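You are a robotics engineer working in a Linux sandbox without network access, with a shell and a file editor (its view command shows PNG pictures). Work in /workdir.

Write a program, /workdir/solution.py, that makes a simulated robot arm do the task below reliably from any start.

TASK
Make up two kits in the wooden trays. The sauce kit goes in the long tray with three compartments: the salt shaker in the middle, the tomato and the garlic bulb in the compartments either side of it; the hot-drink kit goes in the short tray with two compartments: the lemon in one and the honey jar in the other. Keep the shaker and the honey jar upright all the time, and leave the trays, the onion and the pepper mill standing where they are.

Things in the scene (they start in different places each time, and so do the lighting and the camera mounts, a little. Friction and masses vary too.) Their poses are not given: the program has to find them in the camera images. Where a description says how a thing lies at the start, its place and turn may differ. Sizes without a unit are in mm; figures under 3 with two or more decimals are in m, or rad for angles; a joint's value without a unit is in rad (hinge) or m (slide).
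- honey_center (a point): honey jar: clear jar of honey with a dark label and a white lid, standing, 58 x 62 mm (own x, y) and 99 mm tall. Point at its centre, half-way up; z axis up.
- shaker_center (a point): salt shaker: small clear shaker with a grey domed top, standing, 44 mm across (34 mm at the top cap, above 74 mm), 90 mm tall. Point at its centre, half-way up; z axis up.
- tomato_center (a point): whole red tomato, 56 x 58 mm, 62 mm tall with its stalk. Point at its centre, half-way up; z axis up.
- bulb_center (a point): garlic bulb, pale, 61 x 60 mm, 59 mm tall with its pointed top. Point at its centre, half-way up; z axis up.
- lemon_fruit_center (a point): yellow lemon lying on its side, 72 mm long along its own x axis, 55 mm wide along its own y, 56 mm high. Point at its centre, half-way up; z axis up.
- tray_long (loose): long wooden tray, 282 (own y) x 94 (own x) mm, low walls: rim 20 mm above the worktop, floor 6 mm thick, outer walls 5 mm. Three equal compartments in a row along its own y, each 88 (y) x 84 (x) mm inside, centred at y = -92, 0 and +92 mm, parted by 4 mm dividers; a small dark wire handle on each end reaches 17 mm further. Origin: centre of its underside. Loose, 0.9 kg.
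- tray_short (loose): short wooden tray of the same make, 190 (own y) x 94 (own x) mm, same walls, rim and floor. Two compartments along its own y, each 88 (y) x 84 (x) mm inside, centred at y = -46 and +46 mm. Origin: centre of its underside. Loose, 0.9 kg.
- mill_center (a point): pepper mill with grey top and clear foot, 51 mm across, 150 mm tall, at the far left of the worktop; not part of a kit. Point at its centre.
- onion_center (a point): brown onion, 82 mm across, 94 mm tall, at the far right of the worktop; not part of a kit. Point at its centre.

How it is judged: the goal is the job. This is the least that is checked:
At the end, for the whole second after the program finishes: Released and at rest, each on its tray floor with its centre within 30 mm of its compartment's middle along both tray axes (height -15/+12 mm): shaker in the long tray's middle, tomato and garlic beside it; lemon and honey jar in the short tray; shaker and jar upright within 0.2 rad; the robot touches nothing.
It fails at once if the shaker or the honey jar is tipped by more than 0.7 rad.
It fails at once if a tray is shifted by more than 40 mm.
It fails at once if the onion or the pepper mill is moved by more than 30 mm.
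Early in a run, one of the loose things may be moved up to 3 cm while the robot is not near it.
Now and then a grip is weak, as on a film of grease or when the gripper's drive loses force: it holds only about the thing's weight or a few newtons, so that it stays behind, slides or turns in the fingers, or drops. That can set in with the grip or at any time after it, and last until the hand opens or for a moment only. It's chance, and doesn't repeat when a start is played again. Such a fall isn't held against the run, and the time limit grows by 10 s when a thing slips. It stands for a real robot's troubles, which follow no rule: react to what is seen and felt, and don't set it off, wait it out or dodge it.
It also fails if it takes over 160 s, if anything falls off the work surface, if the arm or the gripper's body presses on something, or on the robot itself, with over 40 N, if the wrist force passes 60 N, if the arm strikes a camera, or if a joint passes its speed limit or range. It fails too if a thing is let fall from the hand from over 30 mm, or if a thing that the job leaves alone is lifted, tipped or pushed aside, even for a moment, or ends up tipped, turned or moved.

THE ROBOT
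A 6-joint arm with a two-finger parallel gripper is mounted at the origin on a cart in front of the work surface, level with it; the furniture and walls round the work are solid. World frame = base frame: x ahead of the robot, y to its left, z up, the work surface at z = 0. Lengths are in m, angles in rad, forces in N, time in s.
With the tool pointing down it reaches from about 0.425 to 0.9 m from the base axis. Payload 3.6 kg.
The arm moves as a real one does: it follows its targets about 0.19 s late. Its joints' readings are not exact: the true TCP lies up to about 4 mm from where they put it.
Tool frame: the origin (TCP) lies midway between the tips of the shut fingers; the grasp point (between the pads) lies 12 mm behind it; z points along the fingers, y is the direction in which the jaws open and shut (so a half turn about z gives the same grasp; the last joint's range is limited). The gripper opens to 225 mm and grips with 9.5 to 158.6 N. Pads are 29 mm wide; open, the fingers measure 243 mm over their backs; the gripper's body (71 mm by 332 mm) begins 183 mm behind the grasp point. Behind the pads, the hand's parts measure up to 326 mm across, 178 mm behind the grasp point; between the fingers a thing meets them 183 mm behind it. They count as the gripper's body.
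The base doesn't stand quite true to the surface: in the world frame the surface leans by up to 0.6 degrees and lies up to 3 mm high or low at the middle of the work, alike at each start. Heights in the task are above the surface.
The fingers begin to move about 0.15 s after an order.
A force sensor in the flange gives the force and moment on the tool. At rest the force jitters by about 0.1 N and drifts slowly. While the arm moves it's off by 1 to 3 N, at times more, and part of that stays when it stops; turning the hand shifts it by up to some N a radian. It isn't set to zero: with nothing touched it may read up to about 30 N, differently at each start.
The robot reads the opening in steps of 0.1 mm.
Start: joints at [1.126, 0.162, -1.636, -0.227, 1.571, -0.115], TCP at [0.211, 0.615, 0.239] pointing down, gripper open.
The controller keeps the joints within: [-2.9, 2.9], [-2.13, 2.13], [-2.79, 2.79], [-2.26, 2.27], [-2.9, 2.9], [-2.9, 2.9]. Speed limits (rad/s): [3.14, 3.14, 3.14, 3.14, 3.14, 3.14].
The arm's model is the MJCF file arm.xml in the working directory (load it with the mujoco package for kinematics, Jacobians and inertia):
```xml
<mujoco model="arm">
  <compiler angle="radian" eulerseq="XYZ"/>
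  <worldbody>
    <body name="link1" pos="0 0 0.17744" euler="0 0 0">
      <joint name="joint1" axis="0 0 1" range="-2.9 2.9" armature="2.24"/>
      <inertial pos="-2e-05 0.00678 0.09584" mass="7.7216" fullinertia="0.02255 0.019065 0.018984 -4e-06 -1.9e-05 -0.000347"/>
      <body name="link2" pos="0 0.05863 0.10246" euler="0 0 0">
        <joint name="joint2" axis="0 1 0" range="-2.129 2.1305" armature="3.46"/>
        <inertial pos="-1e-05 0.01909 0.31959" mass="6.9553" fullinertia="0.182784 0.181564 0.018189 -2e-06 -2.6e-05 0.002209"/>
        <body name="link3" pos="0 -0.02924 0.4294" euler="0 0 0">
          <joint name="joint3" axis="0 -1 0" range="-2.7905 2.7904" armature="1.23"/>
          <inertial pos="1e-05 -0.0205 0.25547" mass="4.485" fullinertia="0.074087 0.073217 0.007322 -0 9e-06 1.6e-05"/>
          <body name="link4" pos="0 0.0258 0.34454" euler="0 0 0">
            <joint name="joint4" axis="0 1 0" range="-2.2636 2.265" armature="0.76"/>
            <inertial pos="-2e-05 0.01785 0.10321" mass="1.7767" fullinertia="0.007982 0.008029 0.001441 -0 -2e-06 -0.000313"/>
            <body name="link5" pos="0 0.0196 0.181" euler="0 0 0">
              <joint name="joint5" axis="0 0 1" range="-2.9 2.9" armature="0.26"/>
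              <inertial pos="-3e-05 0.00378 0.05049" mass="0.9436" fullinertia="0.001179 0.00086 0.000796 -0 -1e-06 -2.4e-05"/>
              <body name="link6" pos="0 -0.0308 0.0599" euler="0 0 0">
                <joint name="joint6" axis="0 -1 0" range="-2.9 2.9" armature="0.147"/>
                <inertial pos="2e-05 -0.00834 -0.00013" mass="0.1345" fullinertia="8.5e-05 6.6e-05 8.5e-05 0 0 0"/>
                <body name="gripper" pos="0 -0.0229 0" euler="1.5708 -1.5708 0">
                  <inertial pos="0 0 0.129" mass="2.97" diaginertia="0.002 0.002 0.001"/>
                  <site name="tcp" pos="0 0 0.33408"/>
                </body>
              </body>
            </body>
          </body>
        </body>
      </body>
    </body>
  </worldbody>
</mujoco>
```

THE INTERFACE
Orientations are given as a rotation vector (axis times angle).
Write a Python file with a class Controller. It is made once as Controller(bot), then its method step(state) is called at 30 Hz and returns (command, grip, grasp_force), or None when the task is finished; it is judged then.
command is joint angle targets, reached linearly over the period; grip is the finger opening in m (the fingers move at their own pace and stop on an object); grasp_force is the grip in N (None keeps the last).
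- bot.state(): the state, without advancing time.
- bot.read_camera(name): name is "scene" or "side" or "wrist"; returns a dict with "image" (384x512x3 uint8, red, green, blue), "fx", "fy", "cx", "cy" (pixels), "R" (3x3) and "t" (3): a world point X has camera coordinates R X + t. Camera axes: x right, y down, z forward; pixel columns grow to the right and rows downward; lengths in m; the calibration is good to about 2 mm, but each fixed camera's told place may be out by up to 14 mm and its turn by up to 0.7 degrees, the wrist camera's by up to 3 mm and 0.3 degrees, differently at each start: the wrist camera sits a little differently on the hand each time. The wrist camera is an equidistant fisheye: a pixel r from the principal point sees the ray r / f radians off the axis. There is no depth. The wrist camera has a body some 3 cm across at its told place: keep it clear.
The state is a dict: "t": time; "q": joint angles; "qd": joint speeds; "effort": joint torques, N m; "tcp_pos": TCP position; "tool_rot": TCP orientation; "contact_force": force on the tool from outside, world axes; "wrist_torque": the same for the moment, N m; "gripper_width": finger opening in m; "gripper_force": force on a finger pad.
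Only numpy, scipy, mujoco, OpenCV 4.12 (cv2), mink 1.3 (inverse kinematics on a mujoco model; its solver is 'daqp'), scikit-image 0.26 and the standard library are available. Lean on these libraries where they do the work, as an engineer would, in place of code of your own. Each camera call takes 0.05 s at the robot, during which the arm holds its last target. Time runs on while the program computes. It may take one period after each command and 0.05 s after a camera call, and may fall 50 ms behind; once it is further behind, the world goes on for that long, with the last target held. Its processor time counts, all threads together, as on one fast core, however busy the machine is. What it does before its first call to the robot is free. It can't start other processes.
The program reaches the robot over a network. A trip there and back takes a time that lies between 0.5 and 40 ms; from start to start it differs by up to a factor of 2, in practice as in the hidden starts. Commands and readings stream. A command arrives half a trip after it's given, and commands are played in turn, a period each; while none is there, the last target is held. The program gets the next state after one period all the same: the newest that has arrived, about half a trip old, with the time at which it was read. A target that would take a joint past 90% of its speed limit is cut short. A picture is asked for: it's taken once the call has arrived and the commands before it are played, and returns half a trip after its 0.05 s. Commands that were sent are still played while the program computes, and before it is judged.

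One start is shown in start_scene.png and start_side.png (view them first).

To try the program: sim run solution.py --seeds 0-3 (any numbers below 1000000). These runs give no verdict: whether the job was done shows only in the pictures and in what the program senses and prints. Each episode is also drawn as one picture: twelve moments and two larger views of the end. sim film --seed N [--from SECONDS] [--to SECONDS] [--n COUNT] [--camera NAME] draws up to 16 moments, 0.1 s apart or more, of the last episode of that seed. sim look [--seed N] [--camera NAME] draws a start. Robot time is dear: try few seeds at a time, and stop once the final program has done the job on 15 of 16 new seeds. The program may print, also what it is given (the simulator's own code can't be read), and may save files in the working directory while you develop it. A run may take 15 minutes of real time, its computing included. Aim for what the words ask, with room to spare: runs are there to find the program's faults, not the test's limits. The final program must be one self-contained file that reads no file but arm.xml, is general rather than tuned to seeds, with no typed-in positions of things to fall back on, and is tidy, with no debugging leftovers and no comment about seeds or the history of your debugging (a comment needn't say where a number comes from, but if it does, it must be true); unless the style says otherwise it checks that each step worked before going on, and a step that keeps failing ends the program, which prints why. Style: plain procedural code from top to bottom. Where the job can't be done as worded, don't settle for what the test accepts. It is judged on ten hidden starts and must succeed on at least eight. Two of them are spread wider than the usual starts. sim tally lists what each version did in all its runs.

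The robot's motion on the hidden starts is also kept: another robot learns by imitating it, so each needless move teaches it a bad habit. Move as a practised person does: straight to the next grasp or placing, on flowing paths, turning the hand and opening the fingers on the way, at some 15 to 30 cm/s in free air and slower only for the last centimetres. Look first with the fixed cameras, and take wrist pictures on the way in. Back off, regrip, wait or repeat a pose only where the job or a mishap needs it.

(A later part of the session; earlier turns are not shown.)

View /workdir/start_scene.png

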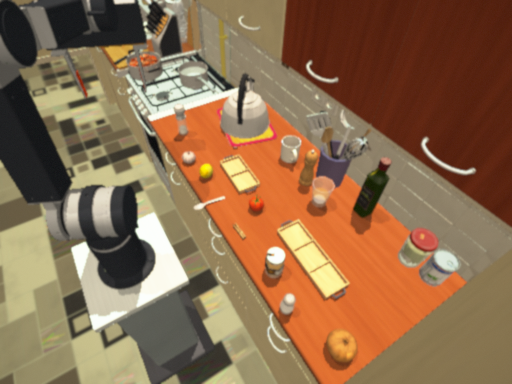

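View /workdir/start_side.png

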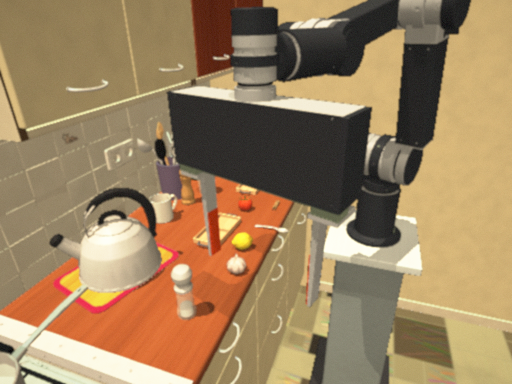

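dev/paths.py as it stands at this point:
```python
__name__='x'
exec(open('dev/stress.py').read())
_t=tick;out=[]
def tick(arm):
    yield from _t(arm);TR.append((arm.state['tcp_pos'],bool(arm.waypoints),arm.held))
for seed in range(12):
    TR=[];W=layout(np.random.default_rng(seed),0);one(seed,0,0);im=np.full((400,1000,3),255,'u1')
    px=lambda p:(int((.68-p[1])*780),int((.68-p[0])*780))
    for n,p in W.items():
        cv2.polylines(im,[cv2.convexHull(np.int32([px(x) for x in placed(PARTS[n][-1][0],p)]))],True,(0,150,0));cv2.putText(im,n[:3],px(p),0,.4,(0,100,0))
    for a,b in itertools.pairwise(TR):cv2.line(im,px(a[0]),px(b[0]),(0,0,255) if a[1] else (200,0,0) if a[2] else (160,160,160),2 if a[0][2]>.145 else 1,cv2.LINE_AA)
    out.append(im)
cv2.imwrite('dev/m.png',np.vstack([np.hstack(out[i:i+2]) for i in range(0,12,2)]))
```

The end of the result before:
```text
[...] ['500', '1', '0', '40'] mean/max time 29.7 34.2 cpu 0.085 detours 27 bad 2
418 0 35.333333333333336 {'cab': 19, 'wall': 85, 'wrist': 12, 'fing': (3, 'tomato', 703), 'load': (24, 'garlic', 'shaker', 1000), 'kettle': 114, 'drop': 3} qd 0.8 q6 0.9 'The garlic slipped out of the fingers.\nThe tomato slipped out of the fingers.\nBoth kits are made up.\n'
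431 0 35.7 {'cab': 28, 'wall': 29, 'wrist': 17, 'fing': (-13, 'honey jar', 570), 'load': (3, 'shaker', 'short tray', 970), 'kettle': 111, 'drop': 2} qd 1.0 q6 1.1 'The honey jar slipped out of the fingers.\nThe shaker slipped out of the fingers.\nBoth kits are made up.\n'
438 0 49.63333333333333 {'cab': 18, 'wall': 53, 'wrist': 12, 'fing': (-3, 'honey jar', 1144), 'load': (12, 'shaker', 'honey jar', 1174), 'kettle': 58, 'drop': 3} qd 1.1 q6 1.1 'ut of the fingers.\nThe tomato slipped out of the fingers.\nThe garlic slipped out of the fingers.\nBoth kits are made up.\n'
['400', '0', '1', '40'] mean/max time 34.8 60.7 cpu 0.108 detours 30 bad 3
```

```bash
cd /workdir; cat > dev/dbg.py <<'E'
import sys;av=sys.argv[1:];__name__='x'
exec(open('dev/stress.py').read())
np.set_printoptions(precision=0,suppress=True,linewidth=200)
_t=tick;TR=[]
def tick(arm):
    yield from _t(arm);TR.append((arm.state['tcp_pos']*1e3,arm.lead*1e3,round(arm.state['gripper_width']*1e3),round(arm.grip*1e3),arm.held,[w*1e3 for w in arm.waypoints],{k:v*1e3 for k,v in arm.things.items()}))
one(*map(int,av[:3]));a,b,c=map(int,av[3:6])
print(TR[min(b,len(TR)-1)][-1])
for k in range(a,min(b,len(TR)),c):print(k,*TR[k][:-1])
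E
export OMP_NUM_THREADS=1; python dev/dbg.py 515 1 0 0 75 5; python dev/dbg.py 516 1 0 560 930 12; python dev/dbg.py 431 0 1 520 600 4;python dev/dbg.py 438 0 1 1090 1180 5
```

```text
515 1 27.8 {'cab': 19, 'wall': 68, 'wrist': 12, 'fing': (2, 'pepper mill', 52), 'load': (22, 'tomato', 'shaker', 426), 'kettle': 72, 'drop': 3} qd 0.9 q6 1.3 'Both kits are made up.\n'
{'pepper mill': array([450., 506.,  -1.,   0.]), 'onion': array([ 524., -522.,    4.,    0.]), 'long tray': array([ 495., -119.,    2.,  269.]), 'short tray': array([553., 269.,   0.,  66.]), 'shaker': array([  522.,  -360.,     3., -1980.]), 'garlic': array([ 407.,  240.,    1., -462.]), 'tomato': array([ 449., -417.,    3., 2288.]), 'lemon': array([ 398., -328.,    3.,  519.])}
0 [210. 615. 238.] [ 217.  609.  236. 1215.] 225 225 None [array([430., 428.,  55., 412.])]
5 [212. 614. 238.] [ 252.  579.  228. 1083.] 220 86 None [array([430., 428.,  55., 412.])]
10 [221. 606. 235.] [287. 550. 220. 952.] 198 86 None [array([430., 428.,  55., 412.])]
15 [244. 587. 230.] [322. 520. 212. 820.] 175 86 None [array([430., 428.,  55., 412.])]
20 [275. 562. 223.] [357. 490. 204. 689.] 153 86 None [array([430., 428.,  55., 412.])]
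25 [308. 533. 215.] [391. 461. 195. 558.] 130 86 None [array([430., 428.,  55., 412.])]
30 [343. 504. 207.] [426. 431. 187. 426.] 108 86 None [array([430., 428.,  55., 412.])]
35 [377. 475. 199.] [468. 428. 161. 403.] 86 86 None [array([475., 428., 179., 401.])]
40 [413. 451. 188.] [508. 436. 150. 235.] 86 86 None []
45 [451. 439. 172.] [508. 436. 116. 235.] 86 86 None []
50 [483. 436. 152.] [507. 435.  83. 235.] 86 85 None []
55 [500. 436. 127.] [507. 435.  52. 235.] 85 85 None []
60 [506. 436.  97.] [507. 435.  45. 235.] 85 85 None []
65 [507. 436.  70.] [507. 435.  45. 235.] 85 85 None []
70 [508. 436.  54.] [507. 435.  45. 235.] 85 85 None []
516 1 30.933333333333334 {'cab': 10, 'wall': 88, 'wrist': 11, 'fing': (15, 'lemon', 405), 'load': (19, 'shaker', 'tomato', 621), 'kettle': 70, 'drop': 3} qd 1.0 q6 2.1 'Stopped: the shaker is not in its compartment after 5 tries.\n'
{'pepper mill': array([398., 545.,  -1.,   0.]), 'onion': array([ 404., -539.,    4.,    0.]), 'long tray': array([ 534., -156.,    2.,   58.]), 'short tray': array([ 537.,  234.,    1., -492.]), 'garlic': array([  532.,   -63.,     8., -2079.]), 'lemon': array([  512.,   191.,     7., -2234.]), 'tomato': array([ 538., -247.,    9., -917.]), 'honey jar': array([  560.,   272.,     6., -1502.])}
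560 [ 557. -451.   49.] [ 557. -451.   48. 1171.] 55 0 shaker []
572 [ 557. -451.   51.] [ 557. -451.   95. 1171.] 42 0 shaker []
584 [ 557. -446.   94.] [ 551. -378.  136. 1171.] 42 0 shaker []
596 [ 552. -377.  134.] [ 542. -268.  149. 1171.] 42 0 shaker []
608 [ 544. -269.  148.] [ 535. -170.  137. 1171.] 42 0 shaker []
620 [ 537. -181.  129.] [ 534. -156.   67. 1171.] 42 0 shaker []
632 [ 535. -158.   75.] [ 534. -156.   56. 1171.] 42 0 shaker []
644 [ 534. -156.   57.] [ 534. -156.   56. 1171.] 42 60 shaker []
656 [ 534. -156.   60.] [ 534. -156.  109. 1171.] 60 60 None []
668 [ 532. -163.  106.] [ 500. -231.  135. 1171.] 60 60 None []
680 [ 501. -233.  133.] [ 453. -333.  137. 1171.] 86 86 None []
692 [ 455. -332.  137.] [ 408. -430.  137. 1171.] 86 86 None []
704 [ 417. -414.  124.] [ 409. -428.   58. 1171.] 86 86 None []
716 [ 410. -429.   67.] [ 409. -428.   48. 1171.] 86 86 None []
728 [ 409. -429.   50.] [ 409. -428.   48. 1171.] 77 0 honey jar []
740 [ 409. -429.   50.] [ 409. -428.   88. 1171.] 60 0 honey jar []
752 [ 410. -429.   91.] [ 409. -428.  167. 1171.] 60 0 honey jar [array([ 385., -218.,  106., 1276.])]
764 [ 408. -410.  153.] [ 396. -317.  163. 1227.] 60 0 honey jar [array([ 385., -218.,  133., 1276.])]
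776 [ 398. -317.  164.] [ 389. -207.  160. 1282.] 60 0 honey jar []
788 [ 397. -209.  160.] [ 426. -101.  152. 1334.] 60 0 honey jar []
800 [ 428. -104.  153.] [ 463.    4.  149. 1387.] 60 0 honey jar []
812 [465.   1. 150.] [ 501.  110.  147. 1440.] 60 0 honey jar []
824 [502. 107. 147.] [ 538.  216.  144. 1492.] 60 0 honey jar []
836 [538. 210. 144.] [ 557.  269.  116. 1519.] 60 0 honey jar []
848 [556. 264. 113.] [ 559.  272.   58. 1520.] 60 0 honey jar []
860 [559. 272.  65.] [ 559.  272.   55. 1520.] 60 0 honey jar []
872 [559. 272.  55.] [ 559.  272.   55. 1520.] 60 78 honey jar []
884 [559. 272.  65.] [ 559.  272.  128. 1520.] 78 78 None []
896 [560. 272. 120.] [ 559.  272.  140. 1520.] 78 78 None []
908 [558. 272. 139.] [ 512.  272.  140. 1520.] 78 78 None []
920 [521. 272. 141.] [ 500.  272.  140. 1520.] 78 78 None []
431 0 35.7 {'cab': 28, 'wall': 29, 'wrist': 17, 'fing': (-13, 'honey jar', 570), 'load': (3, 'shaker', 'short tray', 970), 'kettle': 111, 'drop': 2} qd 1.0 q6 1.1 'The honey jar slipped out of the fingers.\nThe shaker slipped out of the fingers.\nBoth kits are made up.\n'
{'pepper mill': array([395., 558.,  -1.,   0.]), 'onion': array([ 466., -531.,    4.,    0.]), 'long tray': array([ 462.,  228.,    1., -211.]), 'short tray': array([ 470., -143.,    2.,  145.]), 'shaker': array([ 437., -438.,    3., 1496.]), 'tomato': array([ 483.,  317.,    6., 2085.]), 'lemon': array([  461.,   -96.,     8., -2893.]), 'garlic': array([442., 138.,   7., 795.])}
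520 [ 525. -357.  127.] [ 532. -381.   64.  234.] 86 86 None []
524 [ 528. -372.  111.] [ 532. -381.   48.  234.] 86 86 None []
528 [ 530. -378.   90.] [ 532. -381.   48.  234.] 86 86 None []
532 [ 531. -380.   71.] [ 532. -381.   48.  234.] 86 86 None []
536 [ 532. -381.   59.] [ 532. -381.   48.  234.] 86 86 None []
540 [ 532. -381.   52.] [ 532. -381.   48.  234.] 86 0 honey jar []
544 [ 532. -381.   50.] [ 532. -381.   48.  234.] 81 0 honey jar []
548 [ 532. -381.   49.] [ 532. -381.   48.  234.] 63 0 honey jar []
552 [ 532. -381.   48.] [ 532. -381.   55.  234.] 60 0 honey jar []
556 [ 532. -381.   49.] [ 532. -381.   82.  234.] 60 0 honey jar []
560 [ 532. -381.   54.] [ 532. -381.  108.  234.] 60 0 honey jar []
564 [ 532. -381.   66.] [ 529. -372.  127.  234.] 60 0 honey jar []
568 [ 532. -381.   84.] [ 519. -337.  122.  234.] 60 0 honey jar []
572 [ 530. -375.  102.] [ 511. -310.  119.  234.] 47 0 honey jar []
576 [ 526. -359.  114.] [ 511. -310.  119.  234.] 29 0 honey jar []
580 [ 520. -339.  118.] [ 511. -310.  119.  234.] 11 0 honey jar []
584 [ 515. -324.  119.] [ 511. -310.  125.  234.] 0 72 None []
588 [ 513. -316.  120.] [ 501. -326.  140.  234.] 4 72 None []
592 [ 511. -314.  123.] [ 500. -327.  140.  234.] 22 72 None []
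596 [ 508. -316.  129.] [ 500. -327.  140.  234.] 40 72 None []
438 0 49.63333333333333 {'cab': 18, 'wall': 53, 'wrist': 12, 'fing': (-3, 'honey jar', 1144), 'load': (12, 'shaker', 'honey jar', 1174), 'kettle': 58, 'drop': 3} qd 1.1 q6 1.1 'ut of the fingers.\nThe tomato slipped out of the fingers.\nThe garlic slipped out of the fingers.\nBoth kits are made up.\n'
{'pepper mill': array([466., 547.,  -1.,   0.]), 'onion': array([ 488., -511.,    4.,    0.]), 'long tray': array([525.,  93.,   1., 285.]), 'short tray': array([ 450., -298.,    3.,  474.]), 'honey jar': array([  514.,   317.,     0., -2267.]), 'lemon': array([ 430., -259.,    9., 2909.]), 'tomato': array([  497.,   182.,     7., -1554.]), 'garlic': array([548.,   7.,   8., 433.])}
1090 [523. 298. 134.] [513. 384. 134. 264.] 54 54 None []
1095 [518. 339. 134.] [513. 384. 134. 264.] 54 54 None []
1100 [515. 366. 134.] [511. 382. 131. 237.] 54 54 None []
1105 [513. 378. 134.] [511. 382. 114. 104.] 54 54 None []
1110 [512. 381. 129.] [511. 382.  98.  89.] 54 54 None []
1115 [512. 382. 118.] [511. 382.  81.  89.] 54 54 None []
1120 [512. 382. 104.] [511. 382.  64.  89.] 54 54 None []
1125 [512. 382.  88.] [511. 382.  48.  89.] 54 54 None []
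1130 [512. 382.  72.] [511. 382.  45.  89.] 54 54 None []
1135 [511. 382.  58.] [511. 382.  45.  89.] 54 54 None []
1140 [511. 382.  50.] [511. 382.  45.  89.] 54 0 shaker []
1145 [511. 382.  46.] [511. 382.  45.  89.] 45 0 shaker []
1150 [511. 382.  45.] [511. 382.  58.  89.] 42 0 shaker []
1155 [511. 382.  47.] [511. 382.  92.  89.] 42 0 shaker []
1160 [511. 382.  59.] [511. 382. 125.  89.] 42 0 shaker [array([385., 367., 115.,  89.])]
1165 [512. 382.  82.] [502. 381. 150.  89.] 42 0 shaker [array([385., 367., 115.,  89.])]
1170 [510. 382. 110.] [466. 376. 162.  89.] 42 0 shaker [array([385., 366., 145.,  89.])]
1175 [499. 380. 134.] [420. 370. 160.  89.] 42 0 shaker [array([385., 366., 145.,  89.])]
```

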